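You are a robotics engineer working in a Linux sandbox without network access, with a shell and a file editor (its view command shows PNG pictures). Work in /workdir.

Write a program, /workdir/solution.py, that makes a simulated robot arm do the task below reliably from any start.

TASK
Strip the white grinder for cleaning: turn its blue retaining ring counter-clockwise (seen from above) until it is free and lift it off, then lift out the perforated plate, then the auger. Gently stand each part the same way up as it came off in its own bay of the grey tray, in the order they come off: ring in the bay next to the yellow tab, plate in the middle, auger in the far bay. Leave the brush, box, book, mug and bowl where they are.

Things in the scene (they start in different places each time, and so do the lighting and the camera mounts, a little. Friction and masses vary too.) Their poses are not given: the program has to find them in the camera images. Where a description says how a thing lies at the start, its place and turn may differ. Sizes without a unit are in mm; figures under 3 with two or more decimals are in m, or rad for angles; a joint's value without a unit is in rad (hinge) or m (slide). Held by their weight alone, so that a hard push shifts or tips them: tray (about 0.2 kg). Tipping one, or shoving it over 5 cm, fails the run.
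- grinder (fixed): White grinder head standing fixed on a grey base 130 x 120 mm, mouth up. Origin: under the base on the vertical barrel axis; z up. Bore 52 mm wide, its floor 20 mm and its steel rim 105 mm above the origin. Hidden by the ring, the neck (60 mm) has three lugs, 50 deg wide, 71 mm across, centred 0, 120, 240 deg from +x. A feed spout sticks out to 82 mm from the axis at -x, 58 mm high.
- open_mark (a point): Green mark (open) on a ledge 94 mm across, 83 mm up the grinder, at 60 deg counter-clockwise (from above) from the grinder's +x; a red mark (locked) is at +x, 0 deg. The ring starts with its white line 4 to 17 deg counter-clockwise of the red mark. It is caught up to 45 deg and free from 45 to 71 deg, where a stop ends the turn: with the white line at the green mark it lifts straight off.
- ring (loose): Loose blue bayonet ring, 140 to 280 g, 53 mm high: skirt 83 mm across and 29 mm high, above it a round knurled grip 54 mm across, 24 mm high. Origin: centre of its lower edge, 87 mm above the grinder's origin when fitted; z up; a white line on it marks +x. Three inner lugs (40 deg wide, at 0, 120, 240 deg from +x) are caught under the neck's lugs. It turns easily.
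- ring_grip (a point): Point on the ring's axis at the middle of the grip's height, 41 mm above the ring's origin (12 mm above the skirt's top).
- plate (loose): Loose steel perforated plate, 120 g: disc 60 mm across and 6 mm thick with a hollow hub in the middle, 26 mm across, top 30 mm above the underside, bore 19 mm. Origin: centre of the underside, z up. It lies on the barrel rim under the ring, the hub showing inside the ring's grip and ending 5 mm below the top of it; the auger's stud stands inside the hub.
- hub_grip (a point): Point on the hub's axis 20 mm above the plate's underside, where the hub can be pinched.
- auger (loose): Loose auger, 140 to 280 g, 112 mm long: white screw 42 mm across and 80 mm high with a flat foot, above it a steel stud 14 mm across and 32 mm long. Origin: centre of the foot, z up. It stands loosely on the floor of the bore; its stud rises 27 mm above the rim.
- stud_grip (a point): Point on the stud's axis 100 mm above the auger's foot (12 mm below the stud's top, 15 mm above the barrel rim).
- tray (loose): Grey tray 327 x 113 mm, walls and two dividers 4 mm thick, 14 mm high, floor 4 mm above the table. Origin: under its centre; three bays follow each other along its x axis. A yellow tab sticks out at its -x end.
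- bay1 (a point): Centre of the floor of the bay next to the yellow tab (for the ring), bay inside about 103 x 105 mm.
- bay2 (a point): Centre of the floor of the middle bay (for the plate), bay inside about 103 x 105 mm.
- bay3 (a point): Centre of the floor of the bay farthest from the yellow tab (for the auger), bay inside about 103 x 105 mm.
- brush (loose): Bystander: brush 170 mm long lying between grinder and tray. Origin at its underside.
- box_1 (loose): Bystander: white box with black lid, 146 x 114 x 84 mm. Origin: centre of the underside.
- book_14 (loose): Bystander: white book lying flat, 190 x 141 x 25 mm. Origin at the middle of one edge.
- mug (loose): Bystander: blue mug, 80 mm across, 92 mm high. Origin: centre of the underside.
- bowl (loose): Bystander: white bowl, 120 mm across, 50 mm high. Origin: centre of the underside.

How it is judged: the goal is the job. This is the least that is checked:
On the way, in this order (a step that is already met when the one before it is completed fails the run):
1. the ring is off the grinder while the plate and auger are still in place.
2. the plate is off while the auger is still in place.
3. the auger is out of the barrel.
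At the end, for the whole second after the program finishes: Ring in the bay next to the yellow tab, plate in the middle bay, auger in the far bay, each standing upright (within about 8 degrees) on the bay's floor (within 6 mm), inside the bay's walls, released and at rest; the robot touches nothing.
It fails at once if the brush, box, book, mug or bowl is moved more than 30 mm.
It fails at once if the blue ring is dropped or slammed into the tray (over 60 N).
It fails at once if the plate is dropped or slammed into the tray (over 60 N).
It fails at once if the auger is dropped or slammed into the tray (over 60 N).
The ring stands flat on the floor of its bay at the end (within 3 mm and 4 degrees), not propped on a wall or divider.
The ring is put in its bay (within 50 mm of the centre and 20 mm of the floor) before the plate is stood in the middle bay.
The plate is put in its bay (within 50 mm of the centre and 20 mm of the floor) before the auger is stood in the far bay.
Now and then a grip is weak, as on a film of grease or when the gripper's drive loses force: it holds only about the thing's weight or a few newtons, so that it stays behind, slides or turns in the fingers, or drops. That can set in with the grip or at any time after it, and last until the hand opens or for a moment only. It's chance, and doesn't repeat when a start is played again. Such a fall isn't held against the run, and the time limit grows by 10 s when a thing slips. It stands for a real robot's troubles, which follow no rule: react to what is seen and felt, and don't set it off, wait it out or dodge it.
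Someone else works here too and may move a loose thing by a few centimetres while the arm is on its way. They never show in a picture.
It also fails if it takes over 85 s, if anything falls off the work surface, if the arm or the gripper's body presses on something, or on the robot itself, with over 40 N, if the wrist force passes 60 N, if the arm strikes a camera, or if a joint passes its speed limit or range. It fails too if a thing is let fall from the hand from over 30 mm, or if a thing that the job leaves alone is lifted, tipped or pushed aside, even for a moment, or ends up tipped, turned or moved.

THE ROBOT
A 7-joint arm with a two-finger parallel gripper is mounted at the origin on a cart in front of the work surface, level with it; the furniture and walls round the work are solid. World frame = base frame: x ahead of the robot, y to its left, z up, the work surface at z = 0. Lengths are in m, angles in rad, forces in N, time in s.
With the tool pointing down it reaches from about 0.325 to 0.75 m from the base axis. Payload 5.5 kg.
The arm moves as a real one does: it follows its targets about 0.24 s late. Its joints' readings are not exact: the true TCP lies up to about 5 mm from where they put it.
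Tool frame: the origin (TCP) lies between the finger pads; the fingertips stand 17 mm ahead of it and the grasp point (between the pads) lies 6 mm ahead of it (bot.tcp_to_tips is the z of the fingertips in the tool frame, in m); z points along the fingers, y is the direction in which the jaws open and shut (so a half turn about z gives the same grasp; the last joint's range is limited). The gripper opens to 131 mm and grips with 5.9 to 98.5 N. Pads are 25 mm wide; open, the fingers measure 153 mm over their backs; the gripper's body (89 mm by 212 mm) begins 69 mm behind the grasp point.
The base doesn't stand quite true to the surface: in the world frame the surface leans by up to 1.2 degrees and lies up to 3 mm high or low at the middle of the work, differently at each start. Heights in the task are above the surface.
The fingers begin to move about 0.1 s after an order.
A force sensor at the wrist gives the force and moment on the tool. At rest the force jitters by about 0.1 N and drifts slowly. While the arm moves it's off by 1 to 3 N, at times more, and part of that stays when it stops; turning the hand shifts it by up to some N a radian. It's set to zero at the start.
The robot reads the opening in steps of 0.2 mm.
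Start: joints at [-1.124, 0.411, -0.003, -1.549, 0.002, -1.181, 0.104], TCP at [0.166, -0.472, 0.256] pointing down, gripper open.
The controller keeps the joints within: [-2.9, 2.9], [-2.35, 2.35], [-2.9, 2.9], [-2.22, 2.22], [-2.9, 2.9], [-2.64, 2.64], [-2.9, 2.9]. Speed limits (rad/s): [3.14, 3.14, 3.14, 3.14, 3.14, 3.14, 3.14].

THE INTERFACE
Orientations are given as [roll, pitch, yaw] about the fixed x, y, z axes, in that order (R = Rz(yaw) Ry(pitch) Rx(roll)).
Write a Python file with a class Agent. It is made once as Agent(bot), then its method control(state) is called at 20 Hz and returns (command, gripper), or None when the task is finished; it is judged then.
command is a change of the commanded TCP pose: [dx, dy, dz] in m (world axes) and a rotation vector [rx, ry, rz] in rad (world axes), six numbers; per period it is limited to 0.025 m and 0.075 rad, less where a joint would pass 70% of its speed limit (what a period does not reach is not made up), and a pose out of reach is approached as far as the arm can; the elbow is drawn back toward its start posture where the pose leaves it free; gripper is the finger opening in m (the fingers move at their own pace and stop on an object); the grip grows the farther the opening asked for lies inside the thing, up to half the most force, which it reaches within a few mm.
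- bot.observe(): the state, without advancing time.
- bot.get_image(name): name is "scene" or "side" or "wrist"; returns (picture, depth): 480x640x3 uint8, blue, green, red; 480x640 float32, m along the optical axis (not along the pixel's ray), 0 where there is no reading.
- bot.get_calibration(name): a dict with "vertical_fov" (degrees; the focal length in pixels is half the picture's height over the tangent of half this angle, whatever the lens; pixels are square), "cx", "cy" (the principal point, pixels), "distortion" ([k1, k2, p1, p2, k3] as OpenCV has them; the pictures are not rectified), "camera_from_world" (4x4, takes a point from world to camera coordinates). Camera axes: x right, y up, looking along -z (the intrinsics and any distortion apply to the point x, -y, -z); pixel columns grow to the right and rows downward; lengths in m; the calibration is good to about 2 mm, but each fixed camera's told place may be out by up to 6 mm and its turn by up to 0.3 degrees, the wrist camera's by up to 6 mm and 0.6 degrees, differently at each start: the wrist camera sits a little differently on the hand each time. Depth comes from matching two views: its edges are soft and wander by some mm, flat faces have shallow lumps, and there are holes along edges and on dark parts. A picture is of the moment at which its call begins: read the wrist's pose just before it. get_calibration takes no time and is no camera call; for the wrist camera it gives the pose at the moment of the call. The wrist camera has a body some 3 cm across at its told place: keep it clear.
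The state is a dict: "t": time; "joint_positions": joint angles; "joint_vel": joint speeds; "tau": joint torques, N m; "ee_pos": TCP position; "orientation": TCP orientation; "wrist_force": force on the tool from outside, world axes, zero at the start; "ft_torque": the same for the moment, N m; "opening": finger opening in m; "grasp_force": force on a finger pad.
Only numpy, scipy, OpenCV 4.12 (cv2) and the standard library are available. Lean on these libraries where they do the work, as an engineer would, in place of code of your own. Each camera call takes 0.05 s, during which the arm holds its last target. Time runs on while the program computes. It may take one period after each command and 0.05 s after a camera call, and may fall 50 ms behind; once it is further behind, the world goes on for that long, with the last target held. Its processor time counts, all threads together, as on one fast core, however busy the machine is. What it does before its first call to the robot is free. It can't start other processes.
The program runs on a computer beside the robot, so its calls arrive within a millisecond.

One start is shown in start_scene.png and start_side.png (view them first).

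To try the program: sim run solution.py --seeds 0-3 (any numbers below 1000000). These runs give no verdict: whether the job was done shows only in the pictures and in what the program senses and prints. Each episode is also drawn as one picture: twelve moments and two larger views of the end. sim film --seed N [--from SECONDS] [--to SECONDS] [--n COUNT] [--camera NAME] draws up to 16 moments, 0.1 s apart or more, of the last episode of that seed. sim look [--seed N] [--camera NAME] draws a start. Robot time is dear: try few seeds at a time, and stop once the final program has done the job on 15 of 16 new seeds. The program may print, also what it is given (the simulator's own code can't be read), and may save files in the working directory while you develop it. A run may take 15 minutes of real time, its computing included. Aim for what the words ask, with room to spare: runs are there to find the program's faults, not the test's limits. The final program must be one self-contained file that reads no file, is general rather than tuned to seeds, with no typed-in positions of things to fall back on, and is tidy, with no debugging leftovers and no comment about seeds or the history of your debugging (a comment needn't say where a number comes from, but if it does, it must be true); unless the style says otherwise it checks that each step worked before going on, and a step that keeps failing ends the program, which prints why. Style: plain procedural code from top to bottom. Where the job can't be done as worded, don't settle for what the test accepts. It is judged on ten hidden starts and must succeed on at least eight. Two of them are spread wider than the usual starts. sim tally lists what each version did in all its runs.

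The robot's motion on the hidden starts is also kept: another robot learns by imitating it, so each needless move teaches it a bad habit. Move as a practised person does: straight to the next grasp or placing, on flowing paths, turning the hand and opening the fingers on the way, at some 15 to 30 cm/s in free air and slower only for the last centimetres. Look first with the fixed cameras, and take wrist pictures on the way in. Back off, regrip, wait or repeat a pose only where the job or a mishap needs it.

View /workdir/start_scene.png

View /workdir/start_side.png

```bash
cd /workdir; ls -la; sim --help; sim run --help; sim film --help; sim look --help; sim tally; nproc; python3 -c "import numpy, scipy, cv2; print(numpy.__version__, scipy.__version__, cv2.__version__)"
```

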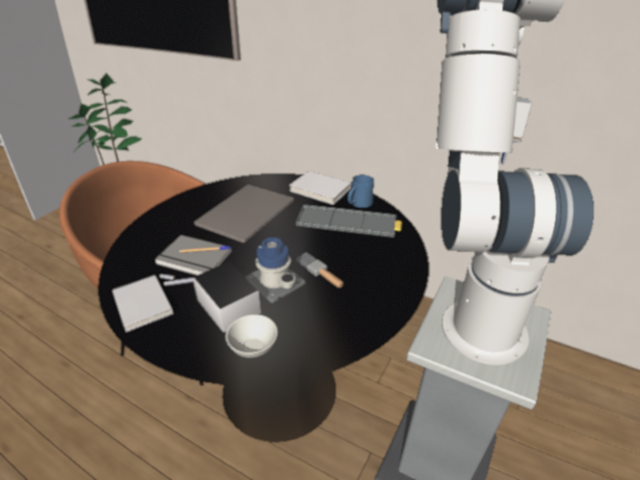

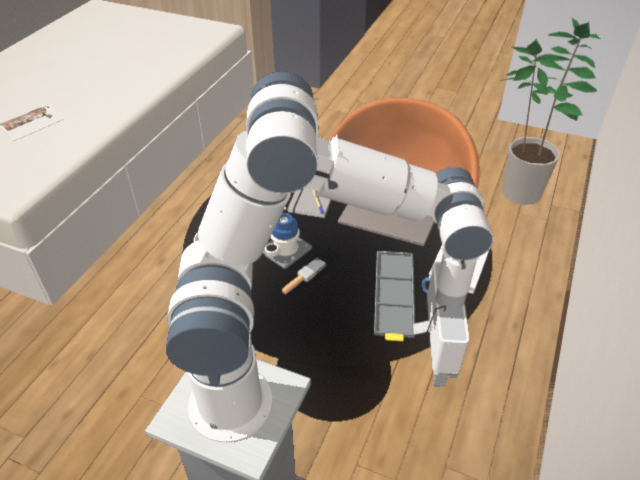

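```text
total 752
drwxr-xr-x  3 agent agent   4096 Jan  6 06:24 .
drwxr-xr-x 23 root  root    4096 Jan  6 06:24 ..
drwxr-xr-x  2 agent agent   4096 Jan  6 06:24 pics
-rw-r--r--  1 agent agent 339087 Jan  1  1970 start_scene.png
-rw-r--r--  1 agent agent 416822 Jan  1  1970 start_side.png
usage: sim [-h] {run,look,film,tally} ...

positional arguments:
  {run,look,film,tally}

options:
  -h, --help            show this help message and exit
usage: sim run [-h] [--seeds SEEDS] [--film] program

positional arguments:
  program

options:
  -h, --help     show this help message and exit
  --seeds SEEDS
  --film
usage: sim film [-h] [--seed SEED] [--from START] [--to STOP] [--n N]
                [--camera CAMERA]

options:
  -h, --help       show this help message and exit
  --seed SEED
  --from START
  --to STOP
  --n N
  --camera CAMERA
usage: sim look [-h] [--seed SEED] [--camera CAMERA]

options:
  -h, --help       show this help message and exit
  --seed SEED
  --camera CAMERA
no runs yet
4
2.3.5 1.16.1 4.12.0
```

```bash
cd /workdir; for s in 1 2 3 4 5 6; do sim look --seed $s; done; sim look --seed 1 --camera wrist; ls pics
```

```text
picture: /workdir/pics/look_1.png
picture: /workdir/pics/look_2.png
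picture: /workdir/pics/look_3.png
picture: /workdir/pics/look_4.png
picture: /workdir/pics/look_5.png
picture: /workdir/pics/look_6.png
picture: /workdir/pics/look_7.png
look_1.png
look_2.png
look_3.png
look_4.png
look_5.png
look_6.png
look_7.png
```

```bash
cd /workdir; python3 -c "
import cv2,numpy as np
im=[cv2.imread(f'pics/look_{i}.png') for i in range(1,8)]
print([i.shape for i in im])
cv2.imwrite('m.png',np.vstack([np.hstack(im[0:2]),np.hstack(im[2:4]),np.hstack(im[4:6])]))
"
```

View /workdir/m.png

View /workdir/pics/look_7.png

```text
[(480, 640, 3), (480, 640, 3), (480, 640, 3), (480, 640, 3), (480, 640, 3), (480, 640, 3), (480, 640, 3)]
```

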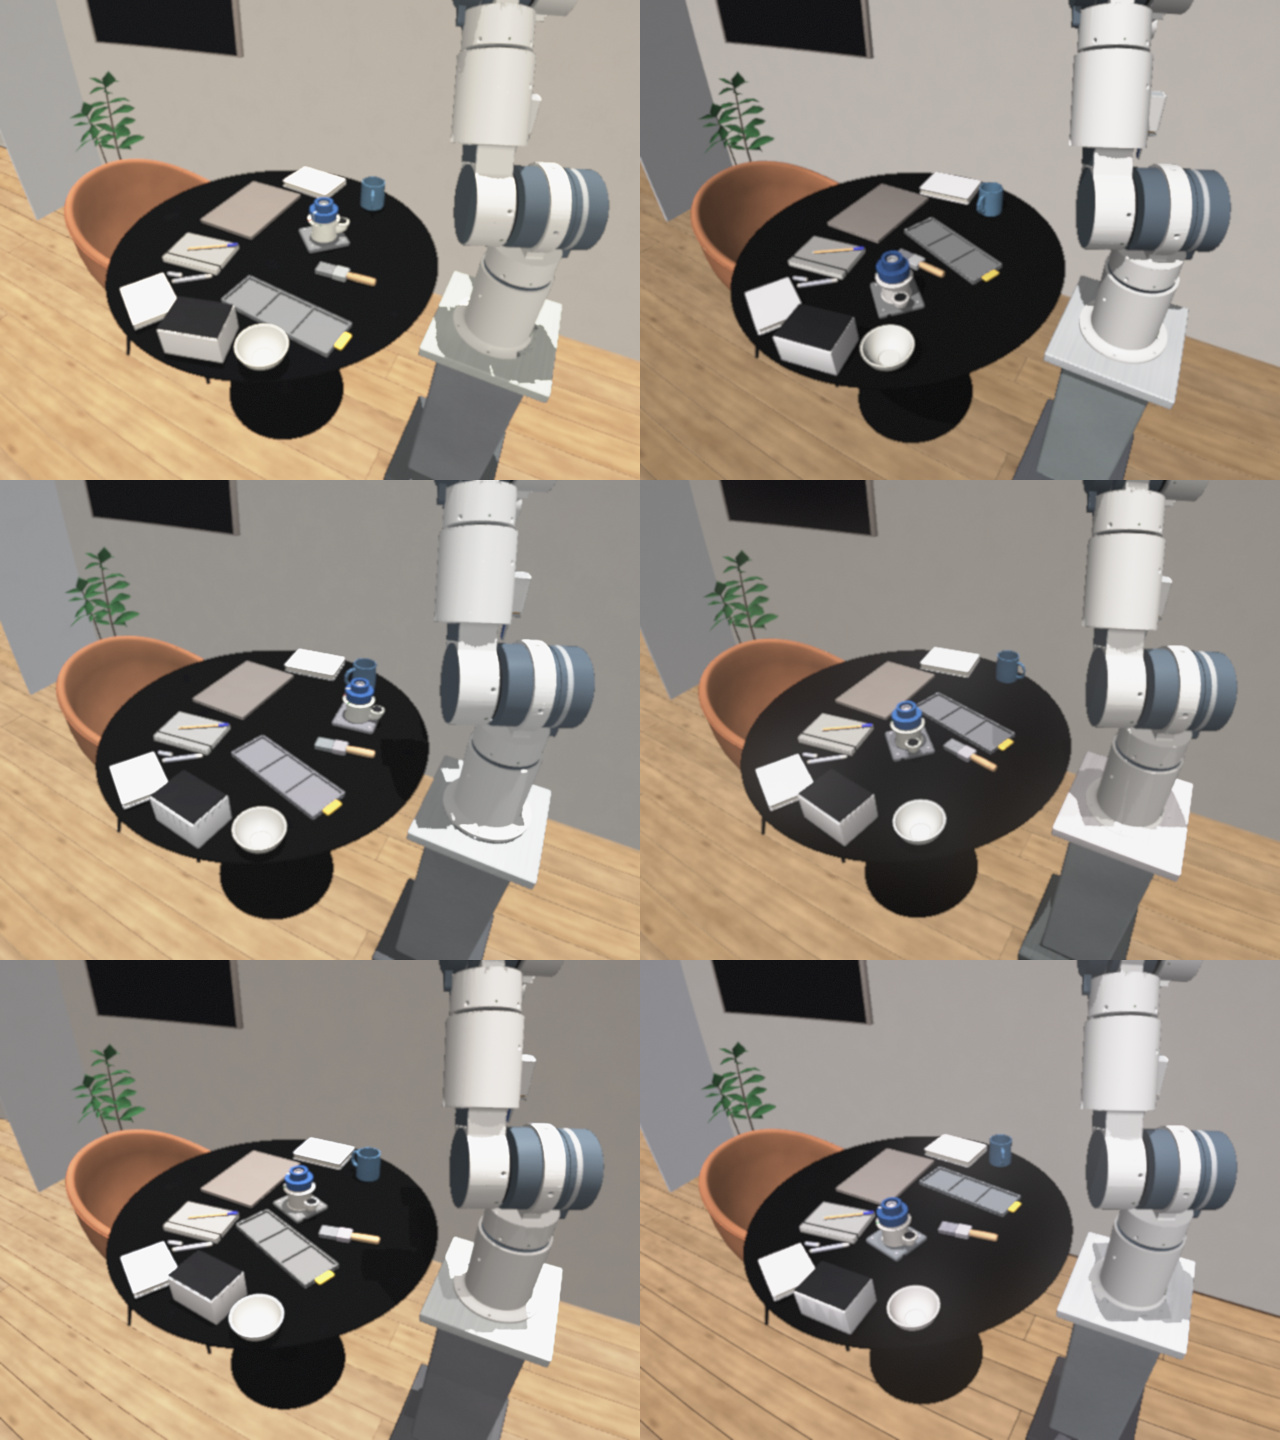

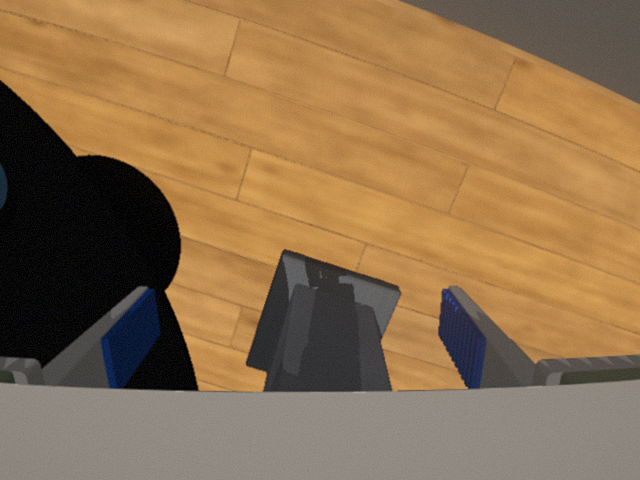

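```bash
cd /workdir; mkdir -p data; cat > cap.py <<'E'
import numpy as np, pickle, time, os
class Agent:
    def __init__(s,bot):
        s.bot=bot
    def control(s,st):
        d={'st':st}
        for n in ('scene','side','wrist'):
            d[n]=(s.bot.get_calibration(n),)+tuple(s.bot.get_image(n))
        k=len(os.listdir('/workdir/data'))
        pickle.dump(d,open(f'/workdir/data/s{k}.pkl','wb'))
        if k==0:
            print(st); print([d[n][0] for n in ('scene','side','wrist')]); print(dir(s.bot), s.bot.tcp_to_tips)
        return None
E
sim run cap.py --seeds 0-7; ls data
```

```text
seed 0: ran (1.45 s)
  peaks (forces smoothed over 0.04 s; joint_speed as a share of its limit): {'wrist_N': 0.12, 'joint_speed': 0.0}
seed 1: ran (1.45 s)
  peaks (forces smoothed over 0.04 s; joint_speed as a share of its limit): {'wrist_N': 0.14, 'joint_speed': 0.0}
seed 2: ran (1.45 s)
  peaks (forces smoothed over 0.04 s; joint_speed as a share of its limit): {'wrist_N': 0.14, 'joint_speed': 0.0}
  printed:
    {'t': 0.0, 'joint_positions': array([-1.12421309,  0.41148435, -0.00210767, -1.54924324,  0.00275279,
           -1.18109414,  0.10389941]), 'joint_vel': array([ 1.68679578e-03,  9.85237717e-06,  1.64626187e-03, -3.83328450e-04,
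            7.53887094e-04,  9.38692268e-04,  3.80543427e-04]), 'tau': array([-1.01898267e+00, -8.33535547e+01, -5.08356909e+00,  3.00137094e+01,
           -1.91406120e+00,  2.52342250e-03, -1.35661843e-03]), 'ee_pos': array([ 0.16727613, -0.47114465,  0.25524333]), 'orientation': array([-3.13992241e+00,  4.04116654e-04, -1.23109010e+00]), 'wrist_force': array([0., 0., 0.]), 'ft_torque': array([ 0.00064673,  0.00337403, -0.00183762]), 'grasp_force': 0.0, 'opening': 0.13107000000000002}
    [{'vertical_fov': 58.519891591907026, 'cx': 321.91876102312654, 'cy': 235.49457861138612, 'distortion': array([-0.09847373,  0.        ,  0.        ,  0.        ,  0.        ]), 'camera_from_world': array([[-0.88192381, -0.47133309, -0.00745051,  0.40177136],
           [ 0.2759995 , -0.52911394,  0.80241056, -0.22318483],
           [-0.38214482,  0.70560865,  0.59672588, -1.05151101],
           [ 0.        ,  0.        ,  0.        ,  1.        ]])}, {'vertical_fov': 43.51585098266498, 'cx': 312.6917757240581, 'cy': 247.99242181934304, 'distortion': array([0.01867314, 0.        , 0.        , 0.        , 0.        ]), 'camera_from_world': array([[ 0.39961294, -0.91624113, -0.02849014, -0.20426833],
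           [ 0.63600917,  0.2547415 ,  0.72842233, -0.39984422],
           [-0.66015288, -0.30920699,  0.68453577, -1.55398217],
           [ 0.        ,  0.        ,  0.        ,  1.        ]])}, {'vertical_fov': 58.103879355594735, 'cx': 317.32323323559837, 'cy': 238.59333695828008, 'distortion': array([-0.10647075,  0.        ,  0.        ,  0.        ,  0.        ]), 'camera_from_world': array([[-0.94267346, -0.33371178, -0.0017882 , -0.00380484],
           [ 0.32072543, -0.9044829 , -0.28115099, -0.44452838],
           [ 0.092206  , -0.26560709,  0.95966188, -0.56804359],
           [ 0.        ,  0.        ,  0.        ,  1.        ]])}]
    ['MotionError', '__class__', '__delattr__', '__dict__', '__dir__', '__doc__', '__eq__', '__format__', '__ge__', '__getattribute__', '__getstate__', '__gt__', '__hash__', '__init__', '__init_subclass__', '__le__', '__lt__', '__module__', '__ne__', '__new__', '__reduce__', '__reduce_ex__', '__repr__', '__setattr__', '__sizeof__', '__str__', '__subclasshook__', '__weakref__', 'get_calibration', 'get_image', 'observe', 'tcp_to_tips'] 0.017
seed 3: ran (1.45 s)
  peaks (forces smoothed over 0.04 s; joint_speed as a share of its limit): {'wrist_N': 0.16, 'joint_speed': 0.0}
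seed 4: ran (1.45 s)
  peaks (forces smoothed over 0.04 s; joint_speed as a share of its limit): {'wrist_N': 0.13, 'joint_speed': 0.0}
seed 5: ran (1.45 s)
  peaks (forces smoothed over 0.04 s; joint_speed as a share of its limit): {'wrist_N': 0.13, 'joint_speed': 0.0}
seed 6: ran (1.45 s)
  peaks (forces smoothed over 0.04 s; joint_speed as a share of its limit): {'wrist_N': 0.13, 'joint_speed': 0.0}
seed 7: ran (1.45 s)
  peaks (forces smoothed over 0.04 s; joint_speed as a share of its limit): {'wrist_N': 0.14, 'joint_speed': 0.0}
8 run
s0.pkl
s1.pkl
s2.pkl
s3.pkl
s4.pkl
s5.pkl
s6.pkl
s7.pkl
```

```bash
cd /workdir; cat > u.py <<'E'
import numpy as np, cv2, pickle
from scipy.spatial.transform import Rotation as Rot
def K_of(c):
    f=240/np.tan(np.radians(c['vertical_fov'])/2)
    return np.array([[f,0,c['cx']],[0,f,c['cy']],[0,0,1.]])
def cloud(c,dep):
    u,v=np.meshgrid(np.arange(640.),np.arange(480.))
    n=cv2.undistortPoints(np.stack([u,v],-1).reshape(-1,1,2),K_of(c),c['distortion']).reshape(480,640,2)
    P=np.stack([n[...,0]*dep,-n[...,1]*dep,-dep],-1)
    T=np.linalg.inv(c['camera_from_world'])
    return P@T[:3,:3].T+T[:3,3]
def top(c,im,dep,res=0.002,x0=0.1,x1=1.0,y0=-.5,y1=.5):
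    P=cloud(c,dep); ok=(dep>0)&(P[...,2]>-0.03)&(P[...,2]<0.2)
    p=P[ok]; col=im[ok]; o=np.argsort(p[:,2]); p=p[o]; col=col[o]
    H=int((x1-x0)/res);W=int((y1-y0)/res)
    r=((x1-p[:,0])/res).astype(int); q=((y1-p[:,1])/res).astype(int)
    k=(r>=0)&(r<H)&(q>=0)&(q<W)
    out=np.zeros((H,W,3),np.uint8); out[...]=(60,0,60); out[r[k],q[k]]=col[k]
    return out
E
python3 -c "
from u import *
d=pickle.load(open('data/s0.pkl','rb'))
st=d['st']; R=Rot.from_euler('xyz',st['orientation']).as_matrix()
for n in ('scene','side','wrist'):
    print(n,np.linalg.inv(d[n][0]['camera_from_world'])[:3,3])
T=np.linalg.inv(d['wrist'][0]['camera_from_world'])
print(R.T@(T[:3,3]-st['ee_pos'])); print(R.T@T[:3,:3])
rows=[]
for n in ('scene','side','wrist'):
    c,im,dep=d[n]; P=cloud(c,dep)
    z=np.clip((P[...,2]+0.02)/0.17,0,1) if n!='wrist' else np.clip(dep/0.4,0,1)
    zi=cv2.applyColorMap((z*255).astype(np.uint8),cv2.COLORMAP_TURBO); zi[dep==0]=0
    rows.append(np.hstack([im,zi]))
cv2.imwrite('m.png',np.vstack(rows))
t=[]
for k in range(8):
    d=pickle.load(open(f'data/s{k}.pkl','rb'))
    t.append(np.hstack([top(*d['scene'],res=.0025),top(*d['side'],res=.0025)]))
cv2.imwrite('m2.png',np.vstack([np.hstack(t[i:i+2]) for i in range(0,8,2)]))
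"
```

View /workdir/m.png

View /workdir/m2.png

```text
scene [0.01410115 0.81323319 0.8095431 ]
side [-0.68993294 -0.56580427  1.3491922 ]
wrist [ 0.19136186 -0.55421445  0.42014339]
[ 0.08628154  0.00469491 -0.16494301]
[[ 5.33400054e-04  9.59776551e-01  2.80764471e-01]
 [ 9.99999851e-01 -5.45003114e-04 -3.67523889e-05]
 [ 1.17743430e-04  2.80764449e-01 -9.59776698e-01]]
```

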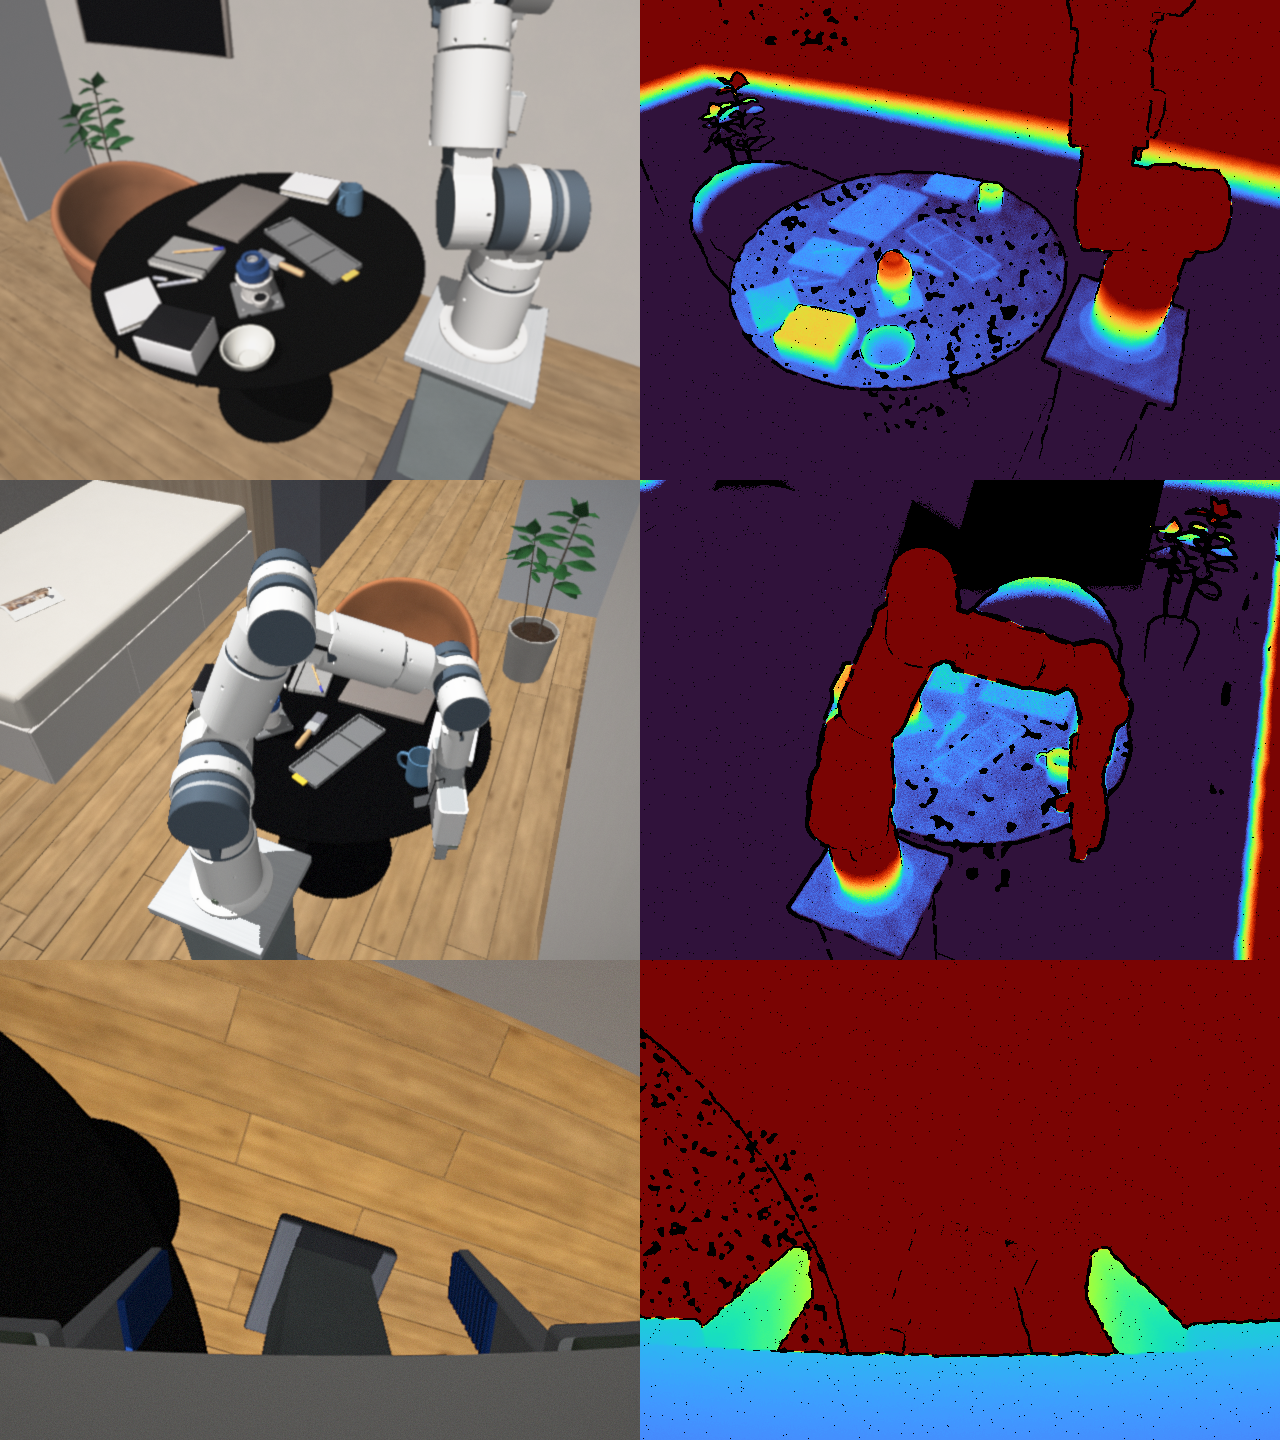

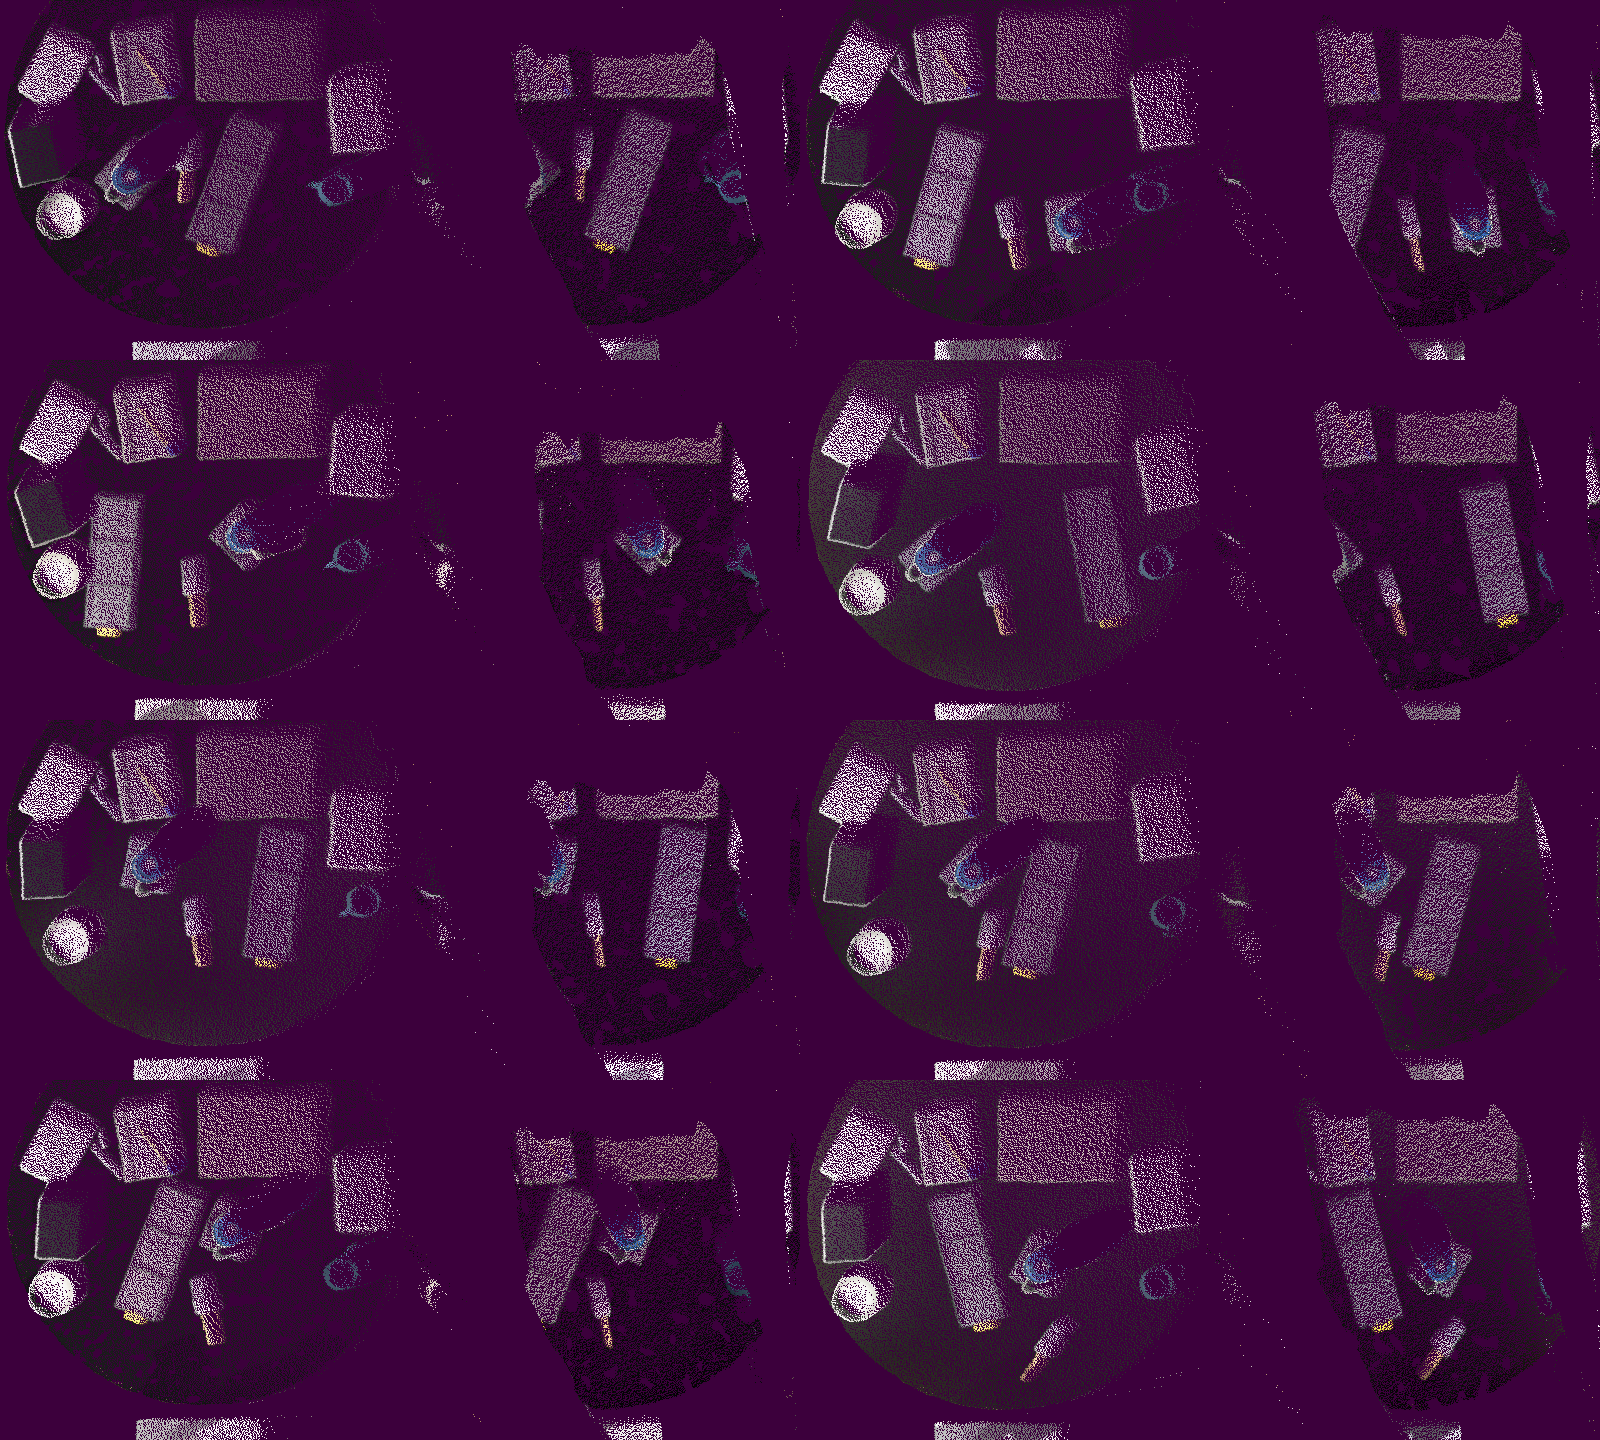

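```bash
cd /workdir; cat > ex1.py <<'E'
import numpy as np, cv2, pickle, os
from scipy.spatial.transform import Rotation as Rot
def K_of(c):
    f=240/np.tan(np.radians(c['vertical_fov'])/2)
    return np.array([[f,0,c['cx']],[0,f,c['cy']],[0,0,1.]])
def cloud(c,dep):
    u,v=np.meshgrid(np.arange(640.),np.arange(480.))
    n=cv2.undistortPoints(np.stack([u,v],-1).reshape(-1,1,2),K_of(c),c['distortion']).reshape(480,640,2)
    P=np.stack([n[...,0]*dep,-n[...,1]*dep,-dep],-1)
    T=np.linalg.inv(c['camera_from_world'])
    return P@T[:3,:3].T+T[:3,3]
def run(bot):
    log=[];pics=[]
    def snap(n):
        st=bot.observe(); c=bot.get_calibration(n); im,dep=bot.get_image(n); pics.append((n,st,c,im,dep)); return c,im,dep
    c,im,dep=snap('scene'); snap('wrist')
    P=cloud(c,dep); hsv=cv2.cvtColor(im,cv2.COLOR_BGR2HSV)
    r=np.hypot(P[...,0],P[...,1])
    m=(dep>0)&(r>.3)&(r<.8)&(abs(hsv[...,0]-108.)<12)&(hsv[...,1]>110)&(P[...,2]>.128)&(P[...,2]<.155)
    g=np.median(P[m],0); print(g,m.sum())
    m=(dep>0)&(r>.25)&(r<.6)&(abs(hsv[...,0]-27.)<6)&(hsv[...,1]>100)&(abs(P[...,2])<.03)
    tab=np.median(P[m],0); print(tab,m.sum())
    st=bot.observe(); cur=np.r_[st['ee_pos'],st['orientation'][2]]
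    Rc=Rot.from_euler('xyz',st['orientation'])
    def move(goal,T,grip,every=0,hold=0):
        nonlocal cur,Rc
        a=cur.copy(); t0=bot.observe()['t'];k=0
        while True:
            st=bot.observe(); s=min(1,(st['t']+.05-t0)/T); p=a+(goal-a)*s**3*(10-15*s+6*s*s)
            d=p[:3]-cur[:3]; d*=min(1,.0245/max(1e-9,np.linalg.norm(d)))
            rv=(Rot.from_euler('xyz',[np.pi,0,p[3]])*Rc.inv()).as_rotvec(); rv*=min(1,.074/max(1e-9,np.linalg.norm(rv)))
            Rc=Rot.from_rotvec(rv)*Rc; cur=np.r_[cur[:3]+d,p[3]]
            log.append((st,cur.copy(),grip))
            yield np.r_[d,rv],grip
            k+=1
            if every and k%every==0: snap('wrist')
            if st['t']>t0+T+hold: return
    yield from move(np.r_[g[:2],.25,.5],3.0,.131,8,.3)
    snap('wrist')
    yield from move(np.r_[g[:2],.175,.5],.7,.08,4,.7)
    snap('wrist');snap('scene');snap('side')
    yield from move(np.r_[g[:2],.175,1.5],1.2,.03,0,.5)
    snap('wrist')
    yield from move(np.r_[tab[0]+.07,tab[1],.19,1.5],1.5,.03,6,.4)
    snap('wrist');snap('scene');snap('side')
    yield from move(np.r_[tab[0]+.07,tab[1],.13,1.5],.6,.054,0,.6)
    snap('wrist')
    pickle.dump((log,pics),open(f'/workdir/data/e_{int(g[0]*1e4)}.pkl','wb'))
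class Agent:
    def __init__(s,bot): s.g=run(bot)
    def control(s,st): return next(s.g,None)
E
sim run ex1.py --seeds 5-6; ls data pics
```

```text
seed 5: ran (11.9 s)
  peaks (forces smoothed over 0.04 s; joint_speed as a share of its limit): {'wrist_N': 1.98, 'joint_speed': 0.42}
  printed:
    [ 0.61770303 -0.06332738  0.13429597] 85
    [0.40127723 0.16678901 0.01074807] 123
seed 6: ran (11.9 s)
  peaks (forces smoothed over 0.04 s; joint_speed as a share of its limit): {'wrist_N': 2.21, 'joint_speed': 0.42}
  printed:
    [0.62686127 0.13853214 0.13863424] 190
    [ 0.38927123 -0.1640673   0.01669554] 87
seed 5 drawn, picture: /workdir/pics/film_10_5.png
seed 6 drawn, picture: /workdir/pics/film_10_6.png
2 run
data:
e_6177.pkl
e_6268.pkl
s0.pkl
s1.pkl
s2.pkl
s3.pkl
s4.pkl
s5.pkl
s6.pkl
s7.pkl

pics:
film_10_5.png
film_10_6.png
look_1.png
look_2.png
look_3.png
look_4.png
look_5.png
look_6.png
look_7.png
```

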